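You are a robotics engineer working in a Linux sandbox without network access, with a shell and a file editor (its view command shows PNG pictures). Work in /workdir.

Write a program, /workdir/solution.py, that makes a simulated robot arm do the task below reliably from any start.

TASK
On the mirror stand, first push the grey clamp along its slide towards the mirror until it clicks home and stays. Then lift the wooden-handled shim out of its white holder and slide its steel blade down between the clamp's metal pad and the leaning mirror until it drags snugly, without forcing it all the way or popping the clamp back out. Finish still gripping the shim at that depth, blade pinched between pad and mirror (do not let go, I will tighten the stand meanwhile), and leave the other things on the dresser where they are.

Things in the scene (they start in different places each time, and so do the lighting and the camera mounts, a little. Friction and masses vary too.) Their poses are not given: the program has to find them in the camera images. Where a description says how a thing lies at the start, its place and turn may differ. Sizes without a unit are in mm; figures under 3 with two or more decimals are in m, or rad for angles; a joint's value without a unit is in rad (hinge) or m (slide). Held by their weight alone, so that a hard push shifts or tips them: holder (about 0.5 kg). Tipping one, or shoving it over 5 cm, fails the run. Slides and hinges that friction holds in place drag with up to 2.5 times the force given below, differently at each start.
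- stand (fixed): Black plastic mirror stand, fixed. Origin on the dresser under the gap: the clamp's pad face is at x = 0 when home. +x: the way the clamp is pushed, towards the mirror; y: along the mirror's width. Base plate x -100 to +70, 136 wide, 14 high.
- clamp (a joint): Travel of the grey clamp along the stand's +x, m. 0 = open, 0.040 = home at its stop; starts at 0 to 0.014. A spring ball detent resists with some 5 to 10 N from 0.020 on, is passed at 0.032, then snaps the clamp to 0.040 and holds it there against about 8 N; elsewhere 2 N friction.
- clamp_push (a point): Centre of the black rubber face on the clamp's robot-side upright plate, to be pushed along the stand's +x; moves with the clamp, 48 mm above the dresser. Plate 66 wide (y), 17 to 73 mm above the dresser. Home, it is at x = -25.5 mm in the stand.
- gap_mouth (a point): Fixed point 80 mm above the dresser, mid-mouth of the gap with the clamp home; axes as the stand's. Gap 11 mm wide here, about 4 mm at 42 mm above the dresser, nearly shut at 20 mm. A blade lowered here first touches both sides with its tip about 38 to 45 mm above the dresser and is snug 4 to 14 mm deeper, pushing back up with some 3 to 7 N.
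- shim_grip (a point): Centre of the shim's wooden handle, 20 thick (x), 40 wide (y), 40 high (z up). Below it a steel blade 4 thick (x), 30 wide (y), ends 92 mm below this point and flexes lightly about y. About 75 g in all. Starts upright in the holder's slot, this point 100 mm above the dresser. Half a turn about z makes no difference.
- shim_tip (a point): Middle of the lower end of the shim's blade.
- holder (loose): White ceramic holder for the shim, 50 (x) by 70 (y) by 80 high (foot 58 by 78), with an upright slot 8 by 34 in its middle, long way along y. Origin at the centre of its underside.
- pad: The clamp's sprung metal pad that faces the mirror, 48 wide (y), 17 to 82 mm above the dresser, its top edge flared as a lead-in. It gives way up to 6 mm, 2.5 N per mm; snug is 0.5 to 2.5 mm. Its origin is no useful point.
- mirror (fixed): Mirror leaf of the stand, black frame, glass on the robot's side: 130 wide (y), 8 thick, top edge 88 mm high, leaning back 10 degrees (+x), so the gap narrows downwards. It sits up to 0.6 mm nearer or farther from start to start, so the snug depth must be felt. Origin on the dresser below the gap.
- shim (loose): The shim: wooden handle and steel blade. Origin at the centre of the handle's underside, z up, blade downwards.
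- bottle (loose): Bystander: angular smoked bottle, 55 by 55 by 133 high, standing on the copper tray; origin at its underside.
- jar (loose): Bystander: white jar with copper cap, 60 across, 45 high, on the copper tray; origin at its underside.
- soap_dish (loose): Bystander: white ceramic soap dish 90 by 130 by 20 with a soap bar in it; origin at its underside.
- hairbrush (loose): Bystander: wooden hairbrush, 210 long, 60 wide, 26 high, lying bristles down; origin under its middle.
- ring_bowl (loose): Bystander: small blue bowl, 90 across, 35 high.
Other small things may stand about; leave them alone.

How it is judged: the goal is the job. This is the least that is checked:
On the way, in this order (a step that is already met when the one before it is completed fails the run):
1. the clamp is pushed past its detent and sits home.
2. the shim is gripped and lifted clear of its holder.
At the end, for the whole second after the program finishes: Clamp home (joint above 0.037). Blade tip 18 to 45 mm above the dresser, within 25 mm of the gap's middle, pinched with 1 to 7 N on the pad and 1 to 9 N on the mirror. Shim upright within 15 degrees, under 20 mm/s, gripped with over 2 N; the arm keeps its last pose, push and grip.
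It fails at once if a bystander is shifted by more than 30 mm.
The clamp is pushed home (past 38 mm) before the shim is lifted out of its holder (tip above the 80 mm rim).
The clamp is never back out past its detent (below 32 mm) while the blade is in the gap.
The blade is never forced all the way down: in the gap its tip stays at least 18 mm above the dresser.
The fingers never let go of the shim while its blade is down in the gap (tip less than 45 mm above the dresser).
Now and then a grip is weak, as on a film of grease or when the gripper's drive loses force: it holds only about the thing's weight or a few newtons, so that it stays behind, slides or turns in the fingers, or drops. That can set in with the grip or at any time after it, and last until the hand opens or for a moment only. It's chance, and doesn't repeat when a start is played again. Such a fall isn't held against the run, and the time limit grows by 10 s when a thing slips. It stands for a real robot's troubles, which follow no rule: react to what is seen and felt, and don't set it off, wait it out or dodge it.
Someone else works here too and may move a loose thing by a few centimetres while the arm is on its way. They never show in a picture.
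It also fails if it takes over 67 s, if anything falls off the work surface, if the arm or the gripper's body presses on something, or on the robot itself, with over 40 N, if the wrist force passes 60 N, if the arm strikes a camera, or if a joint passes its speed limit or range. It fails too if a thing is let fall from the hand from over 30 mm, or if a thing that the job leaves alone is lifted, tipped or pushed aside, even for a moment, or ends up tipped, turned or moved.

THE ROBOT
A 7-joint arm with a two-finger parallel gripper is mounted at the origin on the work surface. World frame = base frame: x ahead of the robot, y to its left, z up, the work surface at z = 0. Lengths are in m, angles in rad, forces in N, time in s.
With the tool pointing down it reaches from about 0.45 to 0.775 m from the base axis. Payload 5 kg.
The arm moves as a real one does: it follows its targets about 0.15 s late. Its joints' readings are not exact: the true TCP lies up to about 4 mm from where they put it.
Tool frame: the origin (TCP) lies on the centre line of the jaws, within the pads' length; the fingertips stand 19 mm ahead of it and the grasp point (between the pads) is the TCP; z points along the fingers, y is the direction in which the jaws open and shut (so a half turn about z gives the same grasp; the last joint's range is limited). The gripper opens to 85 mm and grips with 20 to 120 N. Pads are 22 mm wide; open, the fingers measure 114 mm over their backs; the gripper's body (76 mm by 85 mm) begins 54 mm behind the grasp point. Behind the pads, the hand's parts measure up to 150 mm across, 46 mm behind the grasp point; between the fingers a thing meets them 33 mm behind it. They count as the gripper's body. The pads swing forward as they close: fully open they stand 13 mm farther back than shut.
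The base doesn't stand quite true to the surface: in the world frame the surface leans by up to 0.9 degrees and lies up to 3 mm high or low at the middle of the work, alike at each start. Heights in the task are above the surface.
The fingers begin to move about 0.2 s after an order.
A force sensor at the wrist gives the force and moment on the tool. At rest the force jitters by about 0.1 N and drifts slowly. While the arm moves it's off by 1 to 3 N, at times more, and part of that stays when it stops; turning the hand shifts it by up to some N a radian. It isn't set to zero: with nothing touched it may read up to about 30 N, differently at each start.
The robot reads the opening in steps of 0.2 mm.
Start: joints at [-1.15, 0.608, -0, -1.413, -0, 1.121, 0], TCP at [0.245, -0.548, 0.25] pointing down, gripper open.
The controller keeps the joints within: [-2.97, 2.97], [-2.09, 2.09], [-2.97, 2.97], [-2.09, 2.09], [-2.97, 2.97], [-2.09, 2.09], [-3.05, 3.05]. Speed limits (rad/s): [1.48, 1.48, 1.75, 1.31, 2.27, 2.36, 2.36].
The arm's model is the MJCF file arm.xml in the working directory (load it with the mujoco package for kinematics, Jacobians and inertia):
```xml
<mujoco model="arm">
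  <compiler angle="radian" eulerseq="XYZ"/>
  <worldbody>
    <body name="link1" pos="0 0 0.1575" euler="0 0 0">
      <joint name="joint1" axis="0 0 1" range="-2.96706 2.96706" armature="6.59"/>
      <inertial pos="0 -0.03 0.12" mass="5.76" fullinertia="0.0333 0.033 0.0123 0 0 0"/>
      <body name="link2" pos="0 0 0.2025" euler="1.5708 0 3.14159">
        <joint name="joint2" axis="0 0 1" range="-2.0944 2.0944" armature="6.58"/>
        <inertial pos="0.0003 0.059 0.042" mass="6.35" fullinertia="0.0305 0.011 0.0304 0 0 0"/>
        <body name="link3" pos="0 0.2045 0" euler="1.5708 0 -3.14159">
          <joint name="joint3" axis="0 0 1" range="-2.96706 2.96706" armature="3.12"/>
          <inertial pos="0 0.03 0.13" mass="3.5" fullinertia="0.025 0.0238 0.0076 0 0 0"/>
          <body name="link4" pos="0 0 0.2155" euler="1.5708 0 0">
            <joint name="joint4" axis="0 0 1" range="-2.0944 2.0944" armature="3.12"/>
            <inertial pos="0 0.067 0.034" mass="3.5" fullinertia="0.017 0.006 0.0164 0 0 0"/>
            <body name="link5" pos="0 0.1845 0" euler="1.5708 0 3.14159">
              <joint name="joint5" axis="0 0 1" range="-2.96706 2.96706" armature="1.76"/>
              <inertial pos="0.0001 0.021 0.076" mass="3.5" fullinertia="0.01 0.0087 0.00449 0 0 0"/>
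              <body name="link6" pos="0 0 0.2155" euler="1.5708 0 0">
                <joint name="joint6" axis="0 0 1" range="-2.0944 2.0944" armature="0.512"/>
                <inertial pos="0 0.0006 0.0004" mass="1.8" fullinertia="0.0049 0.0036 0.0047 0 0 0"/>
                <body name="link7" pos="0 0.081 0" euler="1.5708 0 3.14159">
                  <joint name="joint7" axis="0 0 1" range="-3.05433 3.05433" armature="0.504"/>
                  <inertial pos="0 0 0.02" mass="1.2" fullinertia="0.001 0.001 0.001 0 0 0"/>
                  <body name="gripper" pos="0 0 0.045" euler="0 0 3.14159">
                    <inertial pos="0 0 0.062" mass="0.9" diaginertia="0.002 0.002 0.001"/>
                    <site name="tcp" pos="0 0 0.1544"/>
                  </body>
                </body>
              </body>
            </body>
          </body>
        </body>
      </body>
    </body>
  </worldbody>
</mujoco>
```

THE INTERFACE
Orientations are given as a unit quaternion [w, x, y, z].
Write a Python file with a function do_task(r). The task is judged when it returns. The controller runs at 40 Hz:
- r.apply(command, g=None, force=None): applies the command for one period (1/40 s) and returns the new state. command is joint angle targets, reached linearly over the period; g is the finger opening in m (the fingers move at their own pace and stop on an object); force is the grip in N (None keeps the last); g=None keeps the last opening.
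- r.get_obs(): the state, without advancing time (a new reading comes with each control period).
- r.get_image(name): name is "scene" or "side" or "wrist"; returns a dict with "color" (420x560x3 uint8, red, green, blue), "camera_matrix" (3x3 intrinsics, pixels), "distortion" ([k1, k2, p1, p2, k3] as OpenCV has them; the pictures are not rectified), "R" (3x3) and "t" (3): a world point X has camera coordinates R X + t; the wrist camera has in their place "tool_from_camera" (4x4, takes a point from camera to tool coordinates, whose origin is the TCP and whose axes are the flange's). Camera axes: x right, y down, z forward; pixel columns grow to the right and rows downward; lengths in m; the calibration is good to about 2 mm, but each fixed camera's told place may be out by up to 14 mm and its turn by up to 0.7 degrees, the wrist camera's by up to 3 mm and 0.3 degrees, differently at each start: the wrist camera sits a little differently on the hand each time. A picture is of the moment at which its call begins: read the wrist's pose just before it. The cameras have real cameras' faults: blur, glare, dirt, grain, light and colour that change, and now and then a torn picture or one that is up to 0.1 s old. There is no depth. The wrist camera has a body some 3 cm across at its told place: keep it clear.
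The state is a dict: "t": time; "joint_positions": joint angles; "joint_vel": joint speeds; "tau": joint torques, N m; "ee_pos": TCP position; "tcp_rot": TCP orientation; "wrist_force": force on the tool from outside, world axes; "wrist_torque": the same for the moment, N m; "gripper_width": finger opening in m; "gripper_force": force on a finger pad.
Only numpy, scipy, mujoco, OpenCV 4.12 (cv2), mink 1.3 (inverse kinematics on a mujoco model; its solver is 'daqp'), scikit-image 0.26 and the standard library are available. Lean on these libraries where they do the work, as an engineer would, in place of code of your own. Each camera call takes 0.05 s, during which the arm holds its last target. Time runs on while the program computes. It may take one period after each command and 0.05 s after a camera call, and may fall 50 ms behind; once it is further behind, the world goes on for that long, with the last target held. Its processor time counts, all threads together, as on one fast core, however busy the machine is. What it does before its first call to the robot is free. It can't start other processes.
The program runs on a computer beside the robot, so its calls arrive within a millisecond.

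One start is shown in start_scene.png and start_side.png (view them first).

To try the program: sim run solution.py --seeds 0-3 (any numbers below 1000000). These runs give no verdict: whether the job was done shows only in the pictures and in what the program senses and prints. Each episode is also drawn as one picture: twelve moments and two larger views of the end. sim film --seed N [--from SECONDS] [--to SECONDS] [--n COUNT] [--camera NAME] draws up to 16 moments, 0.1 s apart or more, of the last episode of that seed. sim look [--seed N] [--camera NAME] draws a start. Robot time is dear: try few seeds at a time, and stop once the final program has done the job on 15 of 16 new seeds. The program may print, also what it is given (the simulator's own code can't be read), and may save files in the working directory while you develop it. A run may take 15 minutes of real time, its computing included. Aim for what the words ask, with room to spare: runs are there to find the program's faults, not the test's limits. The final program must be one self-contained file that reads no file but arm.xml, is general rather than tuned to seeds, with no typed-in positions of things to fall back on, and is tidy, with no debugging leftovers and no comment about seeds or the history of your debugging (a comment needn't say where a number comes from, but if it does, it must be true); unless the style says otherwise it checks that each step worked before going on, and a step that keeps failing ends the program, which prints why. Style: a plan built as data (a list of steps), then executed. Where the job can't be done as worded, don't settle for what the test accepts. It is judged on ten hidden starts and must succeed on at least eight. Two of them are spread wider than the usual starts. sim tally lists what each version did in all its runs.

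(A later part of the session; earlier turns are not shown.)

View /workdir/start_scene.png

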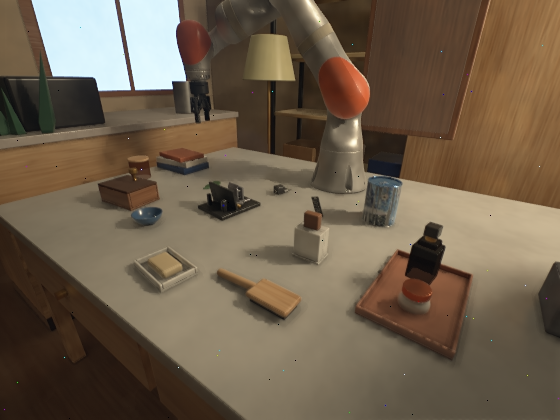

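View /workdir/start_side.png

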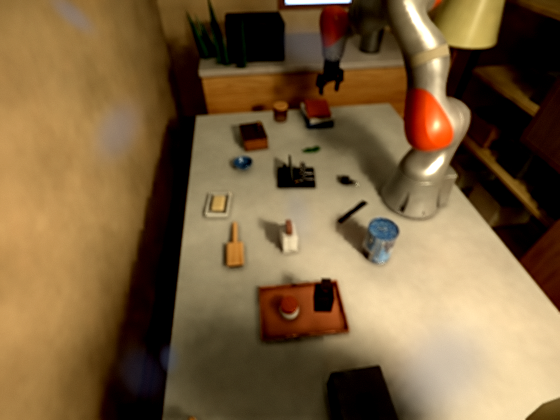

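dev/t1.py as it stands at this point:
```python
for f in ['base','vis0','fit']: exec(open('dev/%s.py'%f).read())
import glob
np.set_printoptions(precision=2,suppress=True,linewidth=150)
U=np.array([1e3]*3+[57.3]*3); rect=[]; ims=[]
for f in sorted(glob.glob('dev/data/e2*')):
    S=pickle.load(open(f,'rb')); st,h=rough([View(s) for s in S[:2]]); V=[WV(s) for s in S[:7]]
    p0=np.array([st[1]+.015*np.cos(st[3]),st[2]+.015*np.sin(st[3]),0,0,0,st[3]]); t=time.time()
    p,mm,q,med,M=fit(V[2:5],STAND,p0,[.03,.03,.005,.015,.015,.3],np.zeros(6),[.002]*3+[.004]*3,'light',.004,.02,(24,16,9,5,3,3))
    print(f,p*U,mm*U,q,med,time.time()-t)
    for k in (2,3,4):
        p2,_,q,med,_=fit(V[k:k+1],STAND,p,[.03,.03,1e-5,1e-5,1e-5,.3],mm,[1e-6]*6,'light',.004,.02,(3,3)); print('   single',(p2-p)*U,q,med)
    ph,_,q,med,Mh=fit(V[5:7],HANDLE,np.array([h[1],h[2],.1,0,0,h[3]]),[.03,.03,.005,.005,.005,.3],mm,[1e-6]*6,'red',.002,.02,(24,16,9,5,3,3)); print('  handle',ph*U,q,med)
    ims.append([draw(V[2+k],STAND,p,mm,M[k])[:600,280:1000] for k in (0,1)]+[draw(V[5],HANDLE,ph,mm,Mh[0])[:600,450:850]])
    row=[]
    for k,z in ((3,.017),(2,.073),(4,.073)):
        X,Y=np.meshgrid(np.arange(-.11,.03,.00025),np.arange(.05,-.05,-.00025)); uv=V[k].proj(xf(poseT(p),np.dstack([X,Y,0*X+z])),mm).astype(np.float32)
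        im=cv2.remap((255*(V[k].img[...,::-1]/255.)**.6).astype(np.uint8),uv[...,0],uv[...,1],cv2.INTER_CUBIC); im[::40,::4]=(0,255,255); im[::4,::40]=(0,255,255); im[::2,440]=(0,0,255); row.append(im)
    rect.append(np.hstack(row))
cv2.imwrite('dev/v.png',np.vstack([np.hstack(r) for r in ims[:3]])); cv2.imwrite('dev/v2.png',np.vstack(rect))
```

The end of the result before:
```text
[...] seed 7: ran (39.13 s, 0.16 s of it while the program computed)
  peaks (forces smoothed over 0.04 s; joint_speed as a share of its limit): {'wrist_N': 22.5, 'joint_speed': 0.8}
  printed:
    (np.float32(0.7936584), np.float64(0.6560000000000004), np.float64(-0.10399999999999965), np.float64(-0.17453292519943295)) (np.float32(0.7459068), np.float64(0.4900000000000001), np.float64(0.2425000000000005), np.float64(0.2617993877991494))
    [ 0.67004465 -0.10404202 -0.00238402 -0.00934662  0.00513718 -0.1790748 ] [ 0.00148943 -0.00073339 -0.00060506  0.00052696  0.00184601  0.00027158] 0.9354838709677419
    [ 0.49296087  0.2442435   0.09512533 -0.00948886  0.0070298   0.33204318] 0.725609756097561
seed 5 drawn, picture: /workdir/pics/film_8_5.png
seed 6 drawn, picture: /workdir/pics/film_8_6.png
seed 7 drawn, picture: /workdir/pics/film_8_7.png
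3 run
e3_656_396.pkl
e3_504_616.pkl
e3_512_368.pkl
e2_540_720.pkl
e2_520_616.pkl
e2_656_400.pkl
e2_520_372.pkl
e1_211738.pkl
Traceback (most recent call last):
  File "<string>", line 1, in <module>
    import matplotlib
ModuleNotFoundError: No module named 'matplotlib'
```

```bash
cd /workdir; cat > dev/t2.py <<'EOF'
for f in ['base','vis0','fit']: exec(open('dev/%s.py'%f).read())
import glob
np.set_printoptions(precision=2,suppress=True,linewidth=150)
def plot(x,ys,w=900,h=300,title=''):
    im=np.full((h,w,3),255,np.uint8); lo=min(map(np.min,ys))-.2; hi=max(map(np.max,ys))+.2
    X=lambda a:40+(a-x.min())/(np.ptp(x))*(w-50); Y=lambda a:h-20-(a-lo)/(hi-lo)*(h-30)
    def ticks(a,b):
        s=min([k for k in(.1,.2,.5,1,2,5,10,20,50) if (b-a)/k<16]); return np.arange(np.ceil(a/s)*s,b,s)
    for t in ticks(lo,hi): cv2.line(im,(40,int(Y(t))),(w,int(Y(t))),(220,)*3); cv2.putText(im,'%g'%round(t,2),(0,int(Y(t))+4),0,.4,(0,0,0))
    for t in ticks(x.min(),x.max()): cv2.line(im,(int(X(t)),0),(int(X(t)),h-20),(220,)*3); cv2.putText(im,'%g'%round(t,2),(int(X(t))-8,h-5),0,.4,(0,0,0))
    for y,c in zip(ys,[(0,0,255),(0,160,0),(255,0,0),(0,0,0),(200,0,200)]): cv2.polylines(im,[np.c_[X(x),Y(y)].astype(np.int32)],False,c,1,cv2.LINE_AA)
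    cv2.putText(im,title,(60,15),0,.5,(0,0,0)); return im
if __name__=='__main__':
  rows=[];pics=[]
  for f in sorted(glob.glob('dev/data/e3*')):
    D=pickle.load(open(f,'rb')); TS=poseT(D['p']); L=D['L']; g=lambda k:np.array([l[k] for l in L]); tag=g('tag'); t=g('t')
    P=xf(np.linalg.inv(TS),g('ee_pos'))*1e3; C=xf(np.linalg.inv(TS),g('cmd'))*1e3; F=g('wrist_force')@TS[:3,:3]
    a=tag=='push'; b=tag=='insert'; c=(tag=='lift')|(tag=='carry')|b|(tag=='grasp')
    print(f,P[a][-1],C[a][-1],P[b][-1],C[b][-1],g('gripper_width')[b][-1],g('gripper_force')[b][-1],g('gripper_width')[a][-1])
    rows.append(np.hstack([plot(P[a,0]+11,list((F[a]-F[a][0]).T),600,title='push'),plot(P[b,2]-98,list((F[b]-F[b][0]).T),600,title='insert'),plot(t[c],list((F[c]-F[c][0]).T),700)]))
    pics.append(np.hstack([D['S'][i]['color'][:,120:500,::-1] for i in (7,11,12,14,16)]))
  cv2.imwrite('dev/v.png',np.vstack(rows)); cv2.imwrite('dev/v2.png',np.vstack(pics))
EOF
python dev/t2.py
```

View /workdir/dev/v.png

View /workdir/dev/v2.png

```text
dev/data/e3_504_616.pkl [-35.16  -0.02  57.91] [-34.  -0.  58.] [  2.22   0.05 129.47] [  2.    -0.   129.24] 0.019296 59.17393684387207 0.0
dev/data/e3_512_368.pkl [-36.03   0.04  57.82] [-34.79   0.    58.  ] [  2.21  -0.07 128.87] [  2.     0.   128.64] 0.019296 59.221875071525574 -0.0
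dev/data/e3_656_396.pkl [-35.6   -0.    57.94] [-34.49  -0.    58.  ] [  2.21   0.   127.3 ] [  2.  -0. 127.] 0.019296 59.12637233734131 0.0
```

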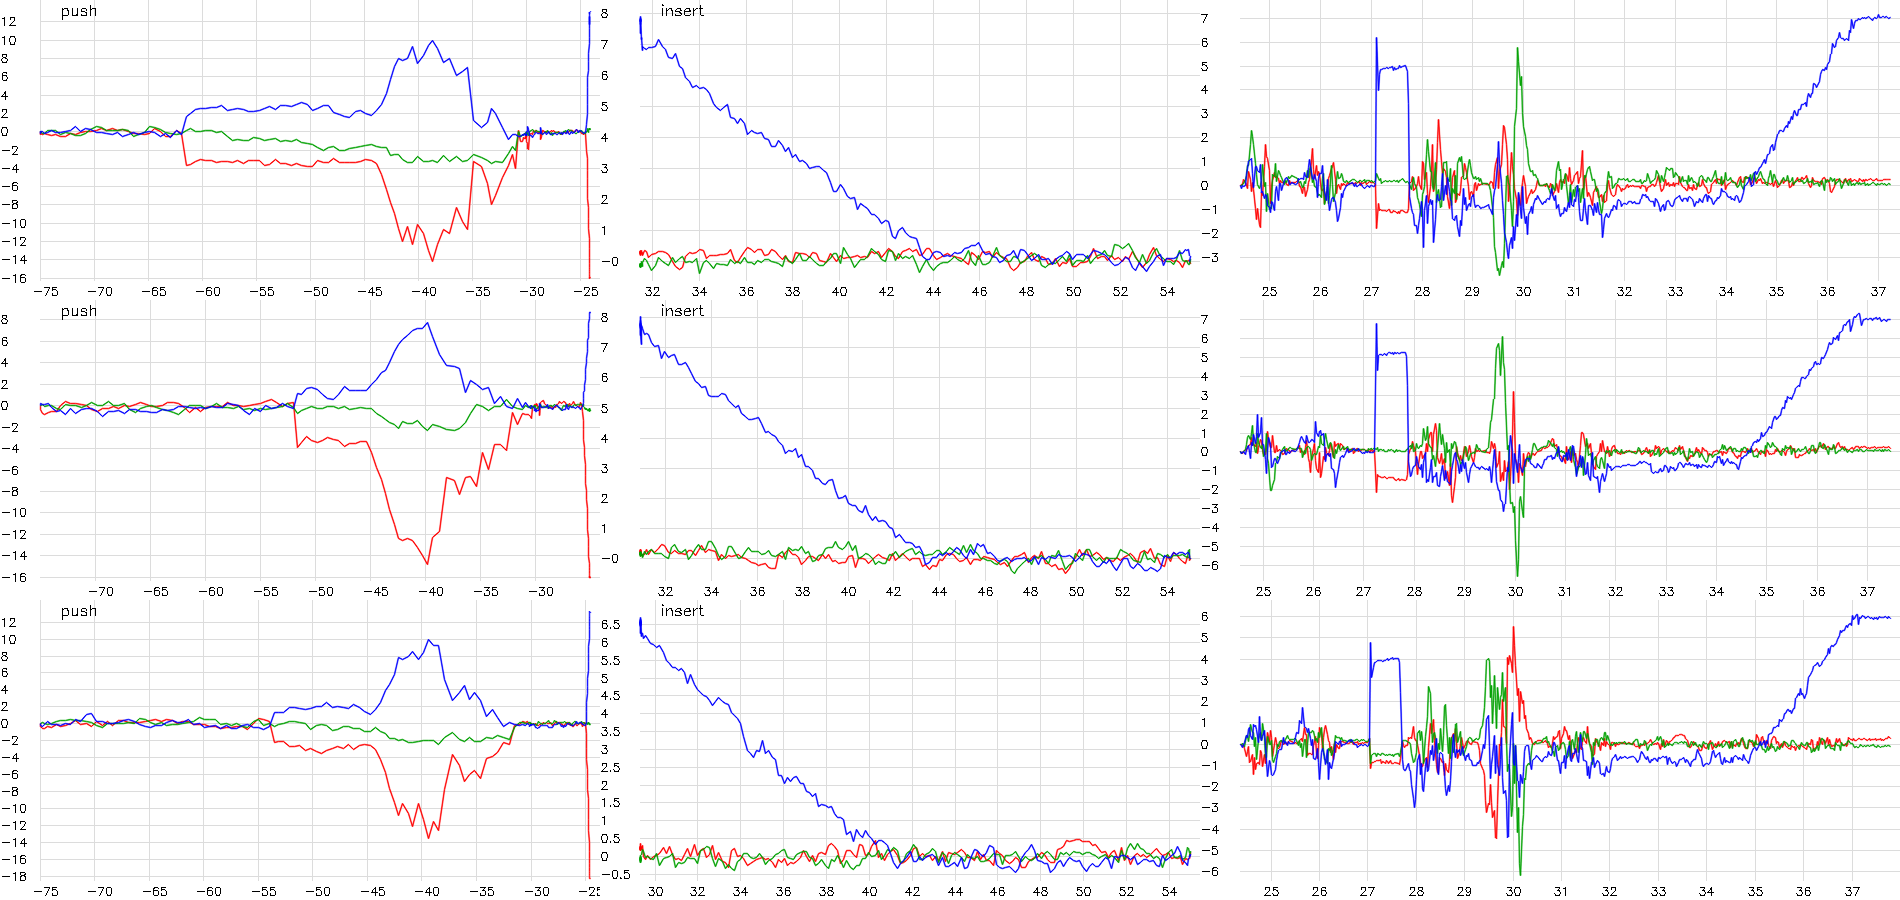

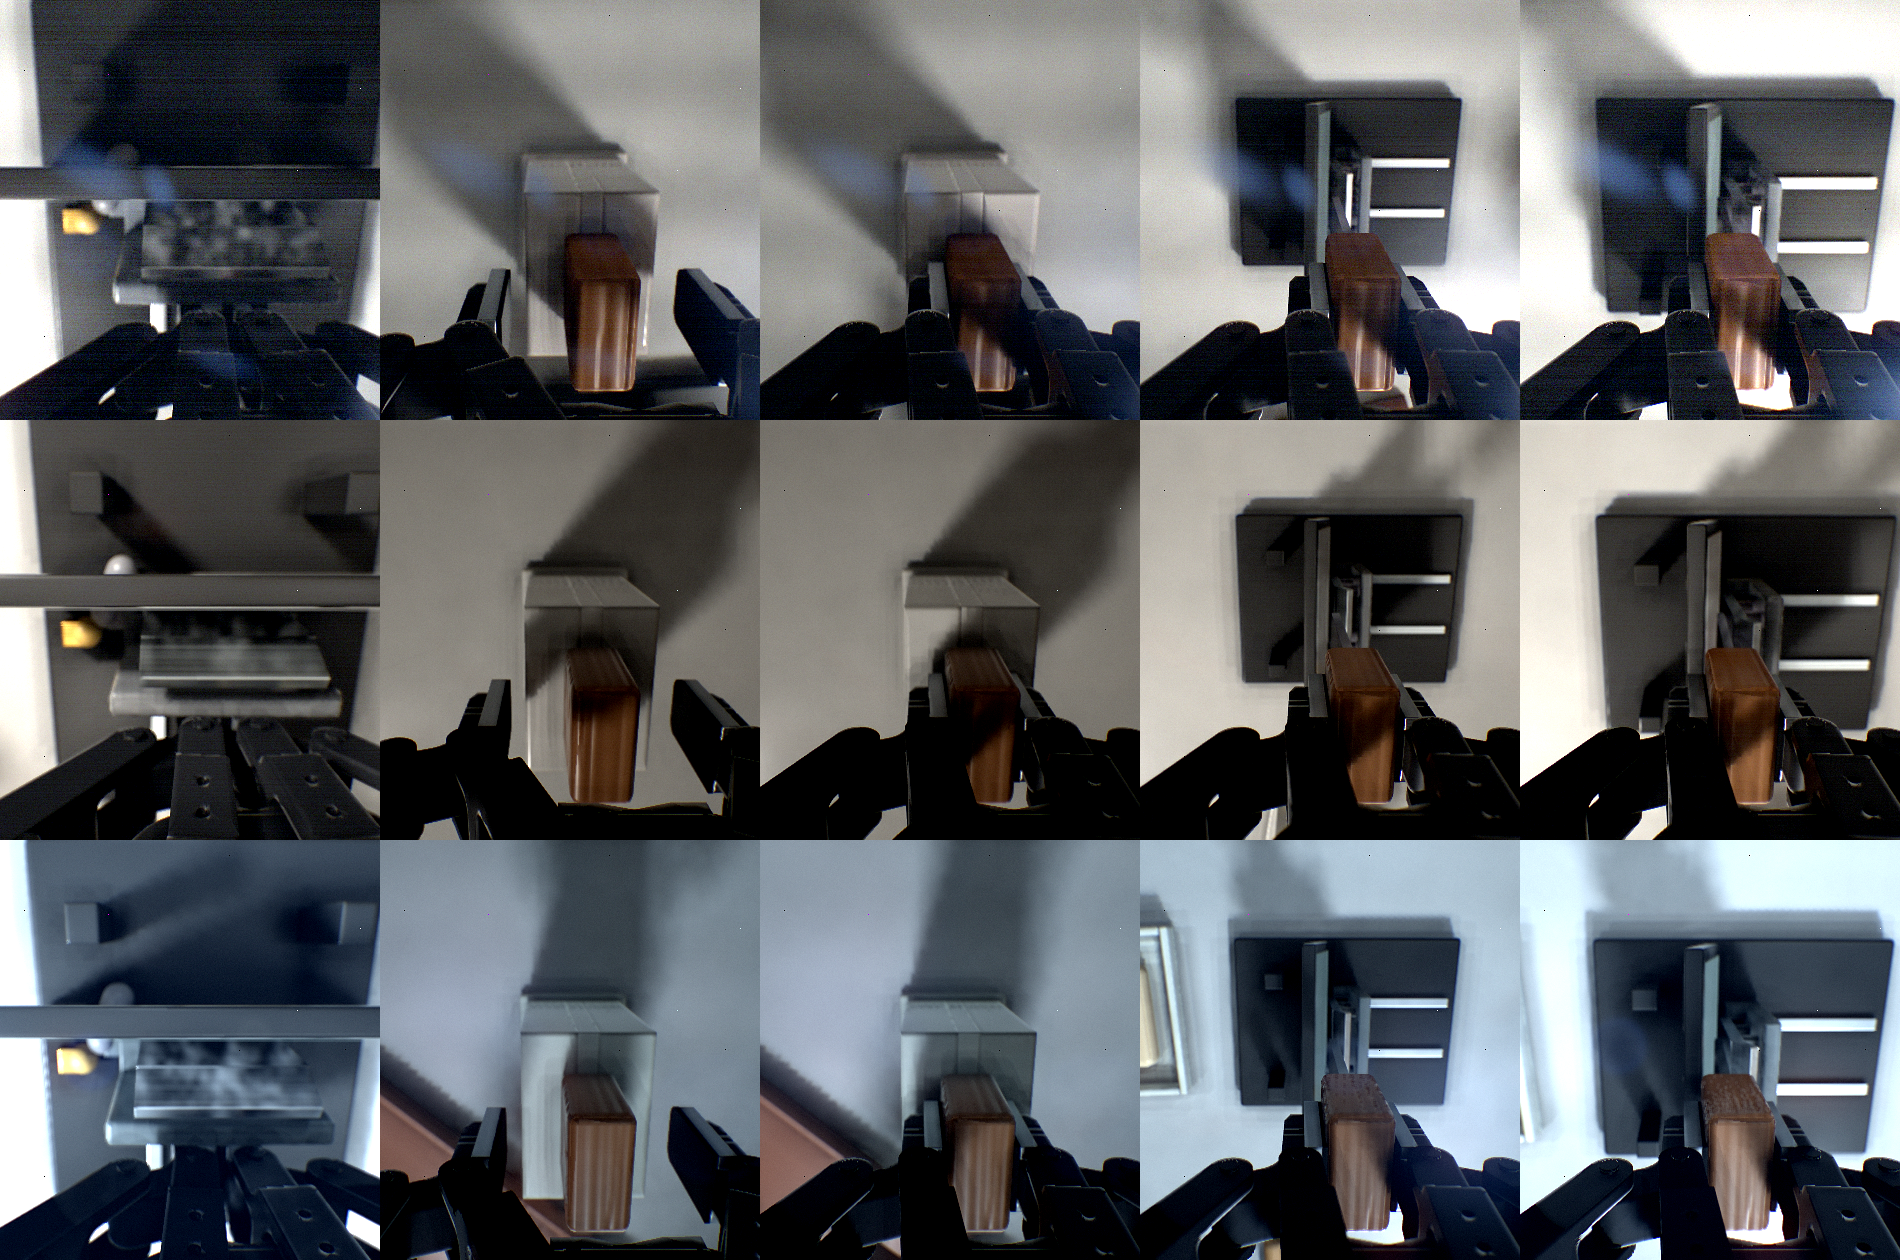

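```bash
cd /workdir; cat > solution.py <<'EOF'
"""Push the mirror stand's clamp home, then seat the shim between pad and mirror.

The wrist camera finds the stand and the shim's handle by fitting their outlines
to its pictures; the wrist force finds the clamp's stop and the snug depth.
Poses are 4x4 matrices. The job is the list PLAN, which do_task executes.
"""
import itertools
from collections import Counter, deque
from functools import cached_property
from typing import Callable, NamedTuple

import cv2
import mink
import mujoco
import numpy as np
from scipy.interpolate import CubicSpline
from scipy.ndimage import map_coordinates
from scipy.optimize import least_squares
from scipy.spatial.transform import Rotation, Slerp
from skimage.feature import peak_local_max

cv2.setNumThreads(1)

MM = 1e-3
QUARTER = np.pi / 2

# Robot
DT = 1 / 40
LAG = 0.15
JOINT_RANGE = np.array([2.97, 2.09, 2.97, 2.09, 2.97, 2.09, 3.05]) - 0.02
JOINT_SPEED = np.array([1.48, 1.48, 1.75, 1.31, 2.27, 2.36, 2.36]) * 0.75
PAD_HALF_WIDTH = 11 * MM
PALM_BEHIND_TCP = 33 * MM
FINGER_ROW = 272                # the open fingers stay below this row of a wrist picture
OPENING = 70 * MM
GRIP, FIRM_GRIP, WEAK_GRIP = 40.0, 120.0, 10.0

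# Survey: the hand looks down on the band that it can reach
SURVEY_POINTS = [(0.62, y, 0.52) for y in (-0.17, 0.0, 0.17)]
SURVEY_AREA = ((0.36, -0.44), (0.82, 0.44))
VIEW_HEIGHT = 0.19

# Stand, in its own frame
BASE_CENTRE_X = -15 * MM
FACE_OPEN_X, FACE_HOME_X = -65.5 * MM, -25.5 * MM
PUSH_HEIGHT = 58 * MM
BLADE_X = 2 * MM                # the blade's middle when it lies against the pad
TIP_CLEAR, TIP_IN_MOUTH, TIP_FEEL, TIP_LOWEST = 110 * MM, 70 * MM, 53 * MM, 24 * MM
SNUG_DEPTH, SNUG_FORCE = 8.5 * MM, 4.7

# Shim, whose frame here has its origin at the handle's centre
HANDLE_HEIGHT = 100 * MM        # in the holder
TIP_BELOW_HANDLE = 92 * MM
GRIP_ABOVE_CENTRE = 6 * MM      # keeps the fingertips off the holder's rim
SLIP = 3 * MM


class StepFailed(Exception):
    """A step's check failed; `resume` names the step to go on from, if not the usual one."""

    def __init__(self, reason, resume=None):
        super().__init__(reason)
        self.resume = resume


# ---------------------------------------------------------------- geometry

def pose(x=0.0, y=0.0, z=0.0, rx=0.0, ry=0.0, rz=0.0):
    T = np.eye(4)
    T[:3, :3] = cv2.Rodrigues(np.array([rx, ry, rz], float))[0]
    T[:3, 3] = x, y, z
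    return T


def hand_down(x=0.0, y=0.0, z=0.0, yaw=0.0):
    return pose(x, y, z, rz=yaw) @ pose(rx=np.pi)


def transform(T, points):
    return points @ T[:3, :3].T + T[:3, 3]


def relative(frame, T):
    return np.linalg.solve(frame, T)


def heading(T):
    return np.arctan2(T[1, 0], T[0, 0])


def wrap(angle):
    return (angle + np.pi) % (2 * np.pi) - np.pi


class Box:
    """A box with rounded edges, given in mm."""

    def __init__(self, low, high, frame=np.eye(4), radius=0.0):
        self.half = np.subtract(high, low) * MM / 2
        self.frame = frame @ pose(*np.add(high, low) * MM / 2)
        self.inverse = np.linalg.inv(self.frame)
        self.radius = radius * MM

    def on_sight_line(self, eye, points, margin=1.5 * MM):
        """Whether the box lies before or behind each point, seen from the eye."""
        eye = transform(self.inverse, eye)
        rays = transform(self.inverse, points) - eye + 1e-12
        a, b = (-self.half - margin - eye) / rays, (self.half + margin - eye) / rays
        return np.minimum(a, b).max(1) < np.maximum(a, b).min(1)

    def outline(self, eye, spacing):
        """Points on the silhouette, each with its edge's direction and outward normal."""
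        eye = transform(self.inverse, eye)
        rows = []
        for k, si, sj in itertools.product(range(3), (-1, 1), (-1, 1)):
            i, j = (k + 1) % 3, (k + 2) % 3
            if (si * eye[i] > self.half[i]) == (sj * eye[j] > self.half[j]):
                continue
            along, side = np.eye(3)[k], si * np.eye(3)[i] + sj * np.eye(3)[j]
            middle = side * (self.half - self.radius)
            out = np.cross(along, middle - eye)
            out *= np.sign(out @ side) / np.linalg.norm(out)
            end = self.half[k] - self.radius - 1.5 * MM
            foreshortening = np.linalg.norm(np.cross(along, middle - eye)) / np.linalg.norm(middle - eye)
            steps = np.linspace(-end, end, int(2 * end * foreshortening / spacing) + 1)
            rows += [(middle + out * self.radius + along * s, along, out) for s in steps]
        points, along, out = np.array(rows).transpose(1, 0, 2) @ self.frame[:3, :3].T
        return points + self.frame[:3, 3], along, out


class Shape(NamedTuple):
    boxes: list
    channel: str                # the View channel in which the shape stands out
    spacing: float


STAND = Shape([Box((-100, -68, 0), (70, 68, 14)),
               Box((0, -65, -5), (8, 65, 70), pose(z=19.3 * MM, ry=np.radians(10)))],
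              "darkness", 4 * MM)
HANDLE = Shape([Box((-10, -20, -20), (10, 20, 20), radius=2)], "redness", 1.5 * MM)


# ---------------------------------------------------------------- vision

class View:
    """An undistorted wrist picture, its colours relative to the dresser's, and its pose."""

    def __init__(self, colour, picture, hand, last_row):
        self.K, self.hand, self.last_row = picture["camera_matrix"], hand, last_row
        self.camera = hand @ picture["tool_from_camera"]
        colour = cv2.undistort(cv2.medianBlur(colour, 3), self.K, picture["distortion"])
        colour = cv2.GaussianBlur(colour.astype(np.float32), (0, 0), 0.7)
        sample = colour[:FINGER_ROW:6, ::6].reshape(-1, 3)
        light = sample[sample[:, 2] >= np.percentile(sample[:, 2], 40)]
        self.colour = colour / np.maximum(np.median(light, axis=0), 1)

    @cached_property
    def darkness(self):
        return 1 - np.sqrt(self.colour.mean(2))

    @cached_property
    def redness(self):
        red, _, blue = cv2.split(self.colour)
        return (red - blue) / (red + blue + 0.12)

    def project(self, points, T, mount):
        """Pixels of points given in frame T; `mount` corrects the camera's told pose."""
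        pixels = transform(relative(self.camera @ mount, T), points) @ self.K.T
        return pixels[..., :2] / pixels[..., 2:]


def find_rectangles(views, evidence, area, height, size, cell, count):
    """Search a level plane for patches of `size` that have evidence inside and none around.

    Returns up to `count` poses, the best first.
    """
    grid = np.stack(np.meshgrid(*(np.arange(a, b, cell) for a, b in zip(*area)), [0.0],
                                indexing="ij"), -1)[:, :, 0]
    total, seen = np.zeros((2,) + grid.shape[:2], np.float32)
    for view in views:
        pixels = view.project(grid, pose(z=height), np.eye(4)).astype(np.float32)
        layer = np.clip(evidence(view)[:view.last_row], 0, 1).astype(np.float32)
        total += cv2.remap(layer, pixels, None, cv2.INTER_LINEAR)
        seen += cv2.remap(np.ones_like(layer), pixels, None, cv2.INTER_LINEAR)
    plan = np.where(seen > 0.5, total / np.maximum(seen, 0.5), 0.3).astype(np.float32)

    half, border = np.array(size) / 2, 14 * MM
    reach = int(np.hypot(*half + border) / cell) + 1
    u, v = np.mgrid[-reach:reach + 1, -reach:reach + 1] * cell
    yaws = np.radians(np.arange(-90, 90, 6))
    scores = []
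    for c, s in zip(np.cos(yaws), np.sin(yaws)):
        outside = np.maximum(abs(u * c + v * s) - half[0], abs(v * c - u * s) - half[1]) / cell
        inner = np.clip(0.5 - outside, 0, 1)
        ring = np.clip(0.5 - outside + border / cell, 0, 1) - inner
        scores.append(cv2.filter2D(plan, -1, inner / inner.sum() - ring / ring.sum()))
    scores = np.array(scores)
    peaks = peak_local_max(scores.max(0), min_distance=int(25 * MM / cell), threshold_abs=0.25,
                           num_peaks=count, exclude_border=False)
    return [pose(*grid[i, j, :2], height, rz=yaws[scores[:, i, j].argmax()]) for i, j in peaks]


def find_stands(views):
    plates = find_rectangles(views, lambda v: (v.darkness - 0.2) / 0.2, SURVEY_AREA,
                             14 * MM, (170 * MM, 136 * MM), 4 * MM, 2)
    stands = []
    for plate in plates:
        if plate[:2, 0] @ plate[:2, 3] < 0:     # the clamp is on the robot's side
            plate = plate @ pose(rz=np.pi)
        stands.append(plate @ pose(-BASE_CENTRE_X, 0, -14 * MM))
    return stands


def find_handles(views, area, height, count):
    """Handles whose centre is about `height` above the base."""
    tops = find_rectangles(views, lambda v: (v.redness - 0.1) / 0.15, area,
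                           height + 15 * MM, (22 * MM, 42 * MM), 2.5 * MM, count)
    return [top @ pose(z=-15 * MM) for top in tops]


def match_edges(view, shape, T, mount, reach):
    """Seek the picture's edge within `reach` pixels across each point of the outline.

    Returns the matched points, their pixels and normals, and the number sought.
    """
    eye = relative(T, view.camera @ mount)[:3, 3]
    parts = []
    for box in shape.boxes:
        part = np.array(box.outline(eye, shape.spacing))
        for other in shape.boxes:
            if other is not box:
                part = part[:, ~other.on_sight_line(eye, part[0])]
        parts.append(part)
    points, along, out = np.concatenate(parts, axis=1)
    pixels = view.project(points, T, mount)
    tangent = view.project(points + along * MM, T, mount) - pixels
    tangent /= np.linalg.norm(tangent, axis=1, keepdims=True)
    normal = tangent[:, ::-1] * (1, -1)
    normal *= np.sign(((view.project(points + out * MM, T, mount) - pixels) * normal).sum(1))[:, None]
    in_view = np.all((pixels > 4) & (pixels < (view.colour.shape[1] - 5, view.last_row - 5)), axis=1)

    offsets = np.arange(-reach - 1, reach + 1.1, 0.5)
    lines = pixels[:, None] + offsets[:, None] * normal[:, None]
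    profile = np.mean([map_coordinates(getattr(view, shape.channel), (lines + k * tangent[:, None]).T[::-1],
                                       order=1, mode="nearest").T for k in (-1.5, 0, 1.5)], axis=0)
    fall = profile[:, :-2] - profile[:, 2:]
    best = fall[:, 1:-1].argmax(1) + 1
    before, peak, after = (fall[np.arange(len(best)), best + k] for k in (-1, 0, 1))
    shift = offsets[best + 1] + 0.25 * (before - after) / np.minimum(before - 2 * peak + after, -1e-9)
    found = in_view & (peak > 0.015) & (peak >= before) & (peak >= after)
    return points[found], (pixels + shift[:, None] * normal)[found], normal[found], in_view.sum()


class Fit(NamedTuple):
    pose: np.ndarray
    mount: np.ndarray
    quality: float              # the share of the outline that lies on an edge


def fit_outline(views, shape, guess, spread, mount, mount_spread=(0,) * 6, reaches=(20, 12, 7, 4, 3)):
    """Refine a pose, and the camera's mount if asked, so that the outline lies on the edges.

    The spreads are the expected errors of x, y, z, rx, ry, rz; zero holds one fixed.
    """
    spreads = np.concatenate([spread, mount_spread])
    scale = np.diag(spreads)[:, spreads > 0]

    def unpack(x):
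        change = scale @ x
        return guess @ pose(*change[:6]), mount @ pose(*change[6:])

    def distances(x):
        poses = unpack(x)
        return np.concatenate([((view.project(points, *poses) - pixels) * normal).sum(1)
                               for view, (points, pixels, normal, _) in zip(views, matches)])

    def residuals(x, width):
        d = distances(x) / width
        return np.concatenate([np.sign(d) * np.sqrt(np.log1p(d * d)) * width / 3, x])

    x = np.zeros(scale.shape[1])
    for reach in reaches:
        matches = [match_edges(view, shape, *unpack(x), reach) for view in views]
        x = least_squares(residuals, x, args=(max(reach / 4, 0.8),), max_nfev=6, xtol=1e-3, ftol=1e-3).x
    sought = max(sum(match[3] for match in matches), 30)
    return Fit(*unpack(x), np.sum(abs(distances(x)) < 1.5) / sought)


# ---------------------------------------------------------------- arm

class Arm:
    """Straight moves of the hand, the fingers, and what the wrist sees and feels."""

    def __init__(self, robot):
        model = mujoco.MjModel.from_xml_path("arm.xml")
        model.jnt_range[:] = np.column_stack([-JOINT_RANGE, JOINT_RANGE])
        model.jnt_limited[6] = False            # joint_path keeps the last joint in range
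        self.config = mink.Configuration(model)
        self.limits = [mink.ConfigurationLimit(model)]
        self.reach = mink.FrameTask("tcp", "site", position_cost=10.0, orientation_cost=1.0)
        self.elbow_up = mink.PostureTask(model, cost=[0, 0, 0.3, 0, 0, 0, 0])
        self.elbow_up.set_target(np.zeros(7))
        self.robot = robot
        self.state = robot.get_obs()
        self.target = np.array(self.state["joint_positions"])
        self.forces = deque([self.state["wrist_force"]], maxlen=8)
        self.zero = self.state["wrist_force"]

    def kinematics(self, joints):
        self.config.update(joints)
        return self.config.get_transform_frame_to_world("tcp", "site").as_matrix()

    @property
    def hand(self):
        return self.kinematics(self.state["joint_positions"])

    @property
    def commanded(self):
        return self.kinematics(self.target)

    @property
    def force(self):
        """The wrist force since the last tare, over three periods."""
        return np.mean(list(self.forces)[-3:], axis=0) - self.zero

    def tare(self):
        self.wait(0.45)
        self.zero = np.mean(self.forces, axis=0)

    def send(self, joints, opening=None, force=None):
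        self.target = joints
        self.state = self.robot.apply(joints, opening, force)
        self.forces.append(self.state["wrist_force"])

    def wait(self, seconds):
        for _ in range(round(seconds / DT)):
            self.send(self.target)

    def fingers(self, opening, force=GRIP):
        self.send(self.target, opening, force)

    def joint_path(self, goal):
        """A spline of joint angles over 0..1 that takes the TCP straight to the goal."""
        start = self.commanded
        turn = Slerp([0, 1], Rotation.from_matrix([start[:3, :3], goal[:3, :3]]))
        shares = np.linspace(0, 1, 4 + int(np.linalg.norm(goal[:3, 3] - start[:3, 3]) / 0.08))
        path = [self.target]
        for share in shares[1:]:
            T = start + share * (goal - start)
            T[:3, :3] = turn(share).as_matrix()
            self.reach.set_target(mink.SE3.from_matrix(T))
            for _ in range(20):
                change = mink.solve_ik(self.config, [self.reach, self.elbow_up], 1.0, "daqp",
                                       damping=1e-3, limits=self.limits)
                self.config.integrate_inplace(change, 1.0)
                if np.abs(change).max() < 1e-4:
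                    break
            path.append(self.config.q)
        if np.linalg.norm(self.kinematics(path[-1])[:3, 3] - goal[:3, 3]) > 2 * MM:
            raise StepFailed(f"{goal[:3, 3].round(3)} is out of reach")
        path = np.array(path)
        last = np.clip(wrap(path[-1, 6]), -JOINT_RANGE[6], JOINT_RANGE[6])
        path[:, 6] = np.linspace(path[0, 6], last, len(path))
        return CubicSpline(shares, path)

    def follow(self, path, shares, until):
        for joints in path(shares):
            self.send(joints)
            if until and until():
                return True
        return False

    def move(self, goal, acceleration=1.5, speed=0.6, until=None):
        """A minimum-jerk move; returns whether `until` cut it short."""
        distance = np.linalg.norm(goal[:3, 3] - self.commanded[:3, 3])
        path = self.joint_path(goal)
        rate = np.abs(path(np.linspace(0, 1, 20), 1) / JOINT_SPEED).max()
        seconds = max(0.3, 1.875 * max(rate, distance / speed), np.sqrt(5.8 * distance / acceleration))
        t = np.linspace(0, 1, int(seconds / DT) + 2)[1:]
        return self.follow(path, t ** 3 * (10 - 15 * t + 6 * t * t), until)

    def creep(self, goal, speed, until):
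        """A move at a low, even speed; returns whether `until` cut it short."""
        distance = np.linalg.norm(goal[:3, 3] - self.commanded[:3, 3])
        return self.follow(self.joint_path(goal), np.linspace(0, 1, int(distance / speed / DT) + 2)[1:], until)

    def rise_to(self, height):
        goal = self.commanded
        if goal[2, 3] < height - 10 * MM:
            goal[2, 3] = height
            self.move(goal)

    def look(self, settle=0.35, last_row=FINGER_ROW):
        """The median of three pictures, which is proof against one torn or stale picture."""
        self.wait(settle)
        hand = self.hand
        pictures = [self.robot.get_image("wrist") for _ in range(3)]
        a, b, c = (picture["color"] for picture in pictures)
        median = np.maximum(np.minimum(a, b), np.minimum(np.maximum(a, b), c))
        return View(median, pictures[0], hand, last_row or len(a))
EOF
cat > dev/t3.py <<'EOF'
import sys; sys.path.insert(0,'.')
from solution import *
import pickle,glob,time
np.set_printoptions(precision=2,suppress=True,linewidth=150)
class FR:
    def get_obs(s): return dict(joint_positions=np.array([-1.15,.608,0,-1.413,0,1.121,0]),wrist_force=np.zeros(3))
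arm=Arm(FR())
mk=lambda s,lr=FINGER_ROW:View(s['color'],s,arm.kinematics(s['obs']['joint_positions']),lr)
def v6(T): return np.r_[T[:3,3]*1e3,np.degrees(Rotation.from_matrix(T[:3,:3]).as_rotvec())]
def drawfit(v,shape,f,sc=2):
    a=np.clip(v.colour*.7,0,1)**.6; b=np.clip(getattr(v,shape.channel)*1.5+.2,0,1); out=[]
    for im in (a[...,::-1],np.dstack([b]*3)):
        im=cv2.resize((255*im).astype(np.uint8),None,fx=sc,fy=sc); eye=relative(f.pose,v.camera@f.mount)[:3,3]
        for bx in shape.boxes:
            for u in v.project(bx.outline(eye,shape.spacing)[0],f.pose,f.mount): cv2.circle(im,tuple(int(a) for a in np.round((u+.5)*sc-.5)),1,(0,255,0),-1)
        out.append(im)
    return out
if __name__=='__main__':
  t=time.time(); p=arm.joint_path(hand_down(.62,-.17,.52)); print(p(1.),time.time()-t)
  rows=[]
  for f in sorted(glob.glob('dev/data/e3*')):
    S=pickle.load(open(f,'rb'))['S']; t=time.time(); V=[mk(s) for s in S[:3]]; st=find_stands(V); h=find_handles(V,SURVEY_AREA,.1,4); print(f,time.time()-t)
    for x in st+h: print('   ',v6(x))
    t=time.time(); F=fit_outline([mk(s) for s in S[3:6]],STAND,st[0],[.03,.03,.005,.015,.015,.3],np.eye(4),[.002]*3+[.004]*3,(28,18,10,5,3,3)); print(v6(F.pose),v6(F.mount),F.quality,time.time()-t)
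    t=time.time(); H=fit_outline([mk(s) for s in S[8:10]],HANDLE,h[0],[.02,.02,.004,0,0,.3],F.mount); print(v6(H.pose),H.quality,time.time()-t)
    for k in (10,11):
        H2=fit_outline([mk(S[k],420)],HANDLE,H.pose,[.01,.01,.002,0,0,.1],F.mount); print(k,v6(relative(H.pose,H2.pose)),H2.quality)
    row=[]
    for k in range(12,17):
        v=mk(S[k],420); g=v.hand@np.linalg.inv(hand_down(z=.006,yaw=-QUARTER)); t=time.time()
        H2=fit_outline([v],HANDLE,g,[.0005,.003,.01,.05,0,0],F.mount); print(k,v6(relative(g,H2.pose)),H2.quality,time.time()-t)
        if k in(12,13,14,16): row+=[i[420:,550:790] for i in drawfit(v,HANDLE,H2)]
    rows.append(np.hstack(row))
  cv2.imwrite('dev/v.png',np.vstack(rows))
EOF
OMP_NUM_THREADS=1 python dev/t3.py
```

View /workdir/dev/v.png

```text
[-0.27  0.66  0.   -0.63  0.    1.85 -0.27] 0.007089376449584961
dev/data/e3_504_616.pkl 0.21637606620788574
    [522.92 118.43   0.     0.     0.    -6.  ]
    [654.92 409.57   0.     0.     0.     6.  ]
    [545. -55. 100.   0.   0. -12.]
    [ 600. -435.  100.    0.    0.  -60.]
    [ 657.5 -417.5  100.     0.     0.    30. ]
    [747.5 250.  100.    0.    0.  -78. ]
[517.03 127.58  -1.88  -0.2   -0.08  -4.4 ] [ 0.48 -0.61 -0.49  0.03  0.04  0.  ] 0.9672489082969432 0.12714505195617676
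[543.48 -54.68  99.26   0.     0.    -9.47] 0.9225352112676056 0.038175106048583984
10 [-0.5   1.49 -0.06  0.    0.    1.28] 0.9113924050632911
11 [-0.79  2.55  0.8   0.    0.    1.04] 0.75
12 [-0.16  0.38  3.19  0.81 -0.   -0.  ] 0.5875 0.018970727920532227
13 [ 0.02 -0.16  3.72 -0.33  0.    0.  ] 0.5375 0.01989459991455078
14 [-0.16 -0.26  3.63 -0.77  0.   -0.  ] 0.7375 0.017648696899414062
15 [-0.41  0.1   1.67  0.4  -0.    0.  ] 0.7625 0.01949000358581543
16 [-0.27 -0.18  2.42  0.31 -0.    0.  ] 0.6375 0.019816160202026367
dev/data/e3_512_368.pkl 0.20885848999023438
    [ 493.57 -154.92    0.      0.      0.    -84.  ]
    [ 537.57 -146.92    0.      0.      0.    -84.  ]
    [520.  90. 100.   0.   0.   0.]
    [ 655. -380.  100.    0.    0.  -78.]
    [750. 105. 100.   0.   0.   0.]
    [ 585.  -407.5  100.     0.     0.   -30. ]
[ 484.7  -153.52  -22.93    0.07   -0.58  -81.39] [-4.27 -3.55 -4.83  0.3  -0.31 -0.08] 0.3488888888888889 0.16944479942321777
[520.17  86.31  92.92   0.     0.    -4.13] 0.34265734265734266 0.051161766052246094
10 [-0.05  1.8  -0.25  0.    0.    3.12] 0.5714285714285714
11 [-0.93  3.15  0.45  0.    0.    2.36] 0.55
12 [  0.36   0.26 -17.17  -0.68  -0.    -0.  ] 0.4 0.029797792434692383
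13 [  0.32   1.29 -18.44  -0.24   0.    -0.  ] 0.3875 0.024461984634399414
14 [  0.32  -0.07 -15.     0.05   0.    -0.  ] 0.35 0.027670621871948242
15 [  0.34   2.66 -13.56  -0.25  -0.    -0.  ] 0.4625 0.02771282196044922
16 [  0.18  -0.48 -14.44   0.36   0.    -0.  ] 0.45 0.02715325355529785
dev/data/e3_656_396.pkl 0.19985508918762207
    [ 670.67 -103.12    0.      0.      0.    -12.  ]
    [460.88 426.67   0.     0.     0.   102.  ]
    [ 635. -440.  100.    0.    0.  -90.]
    [492.5 242.5 100.    0.    0.   18. ]
    [680.  382.5 100.    0.    0.   72. ]
    [502.5 437.5 100.    0.    0.    0. ]
[ 669.97 -104.03   -2.44   -0.53    0.07  -10.25] [ 1.57 -0.76 -0.62  0.03  0.09  0.01] 0.9722222222222222 0.12488555908203125
[ 635. -440.  100.    0.    0.  -90.] 0.0 0.03757357597351074
10 [-0.  0.  0.  0. -0.  0.] 0.0
11 [-0.  0.  0.  0. -0.  0.] 0.0
12 [ 0.12 -0.2   3.97 -0.57  0.   -0.  ] 0.5875 0.021225690841674805
13 [-0.3   0.32  1.73  0.61  0.    0.  ] 0.575 0.021773576736450195
14 [-0.19  0.29  1.59  0.51 -0.   -0.  ] 0.5875 0.020390033721923828
15 [-0.12  0.74  0.92  0.01  0.    0.  ] 0.5875 0.0204012393951416
16 [-0.16  0.45  1.19  0.35  0.    0.  ] 0.525 0.021116256713867188
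```

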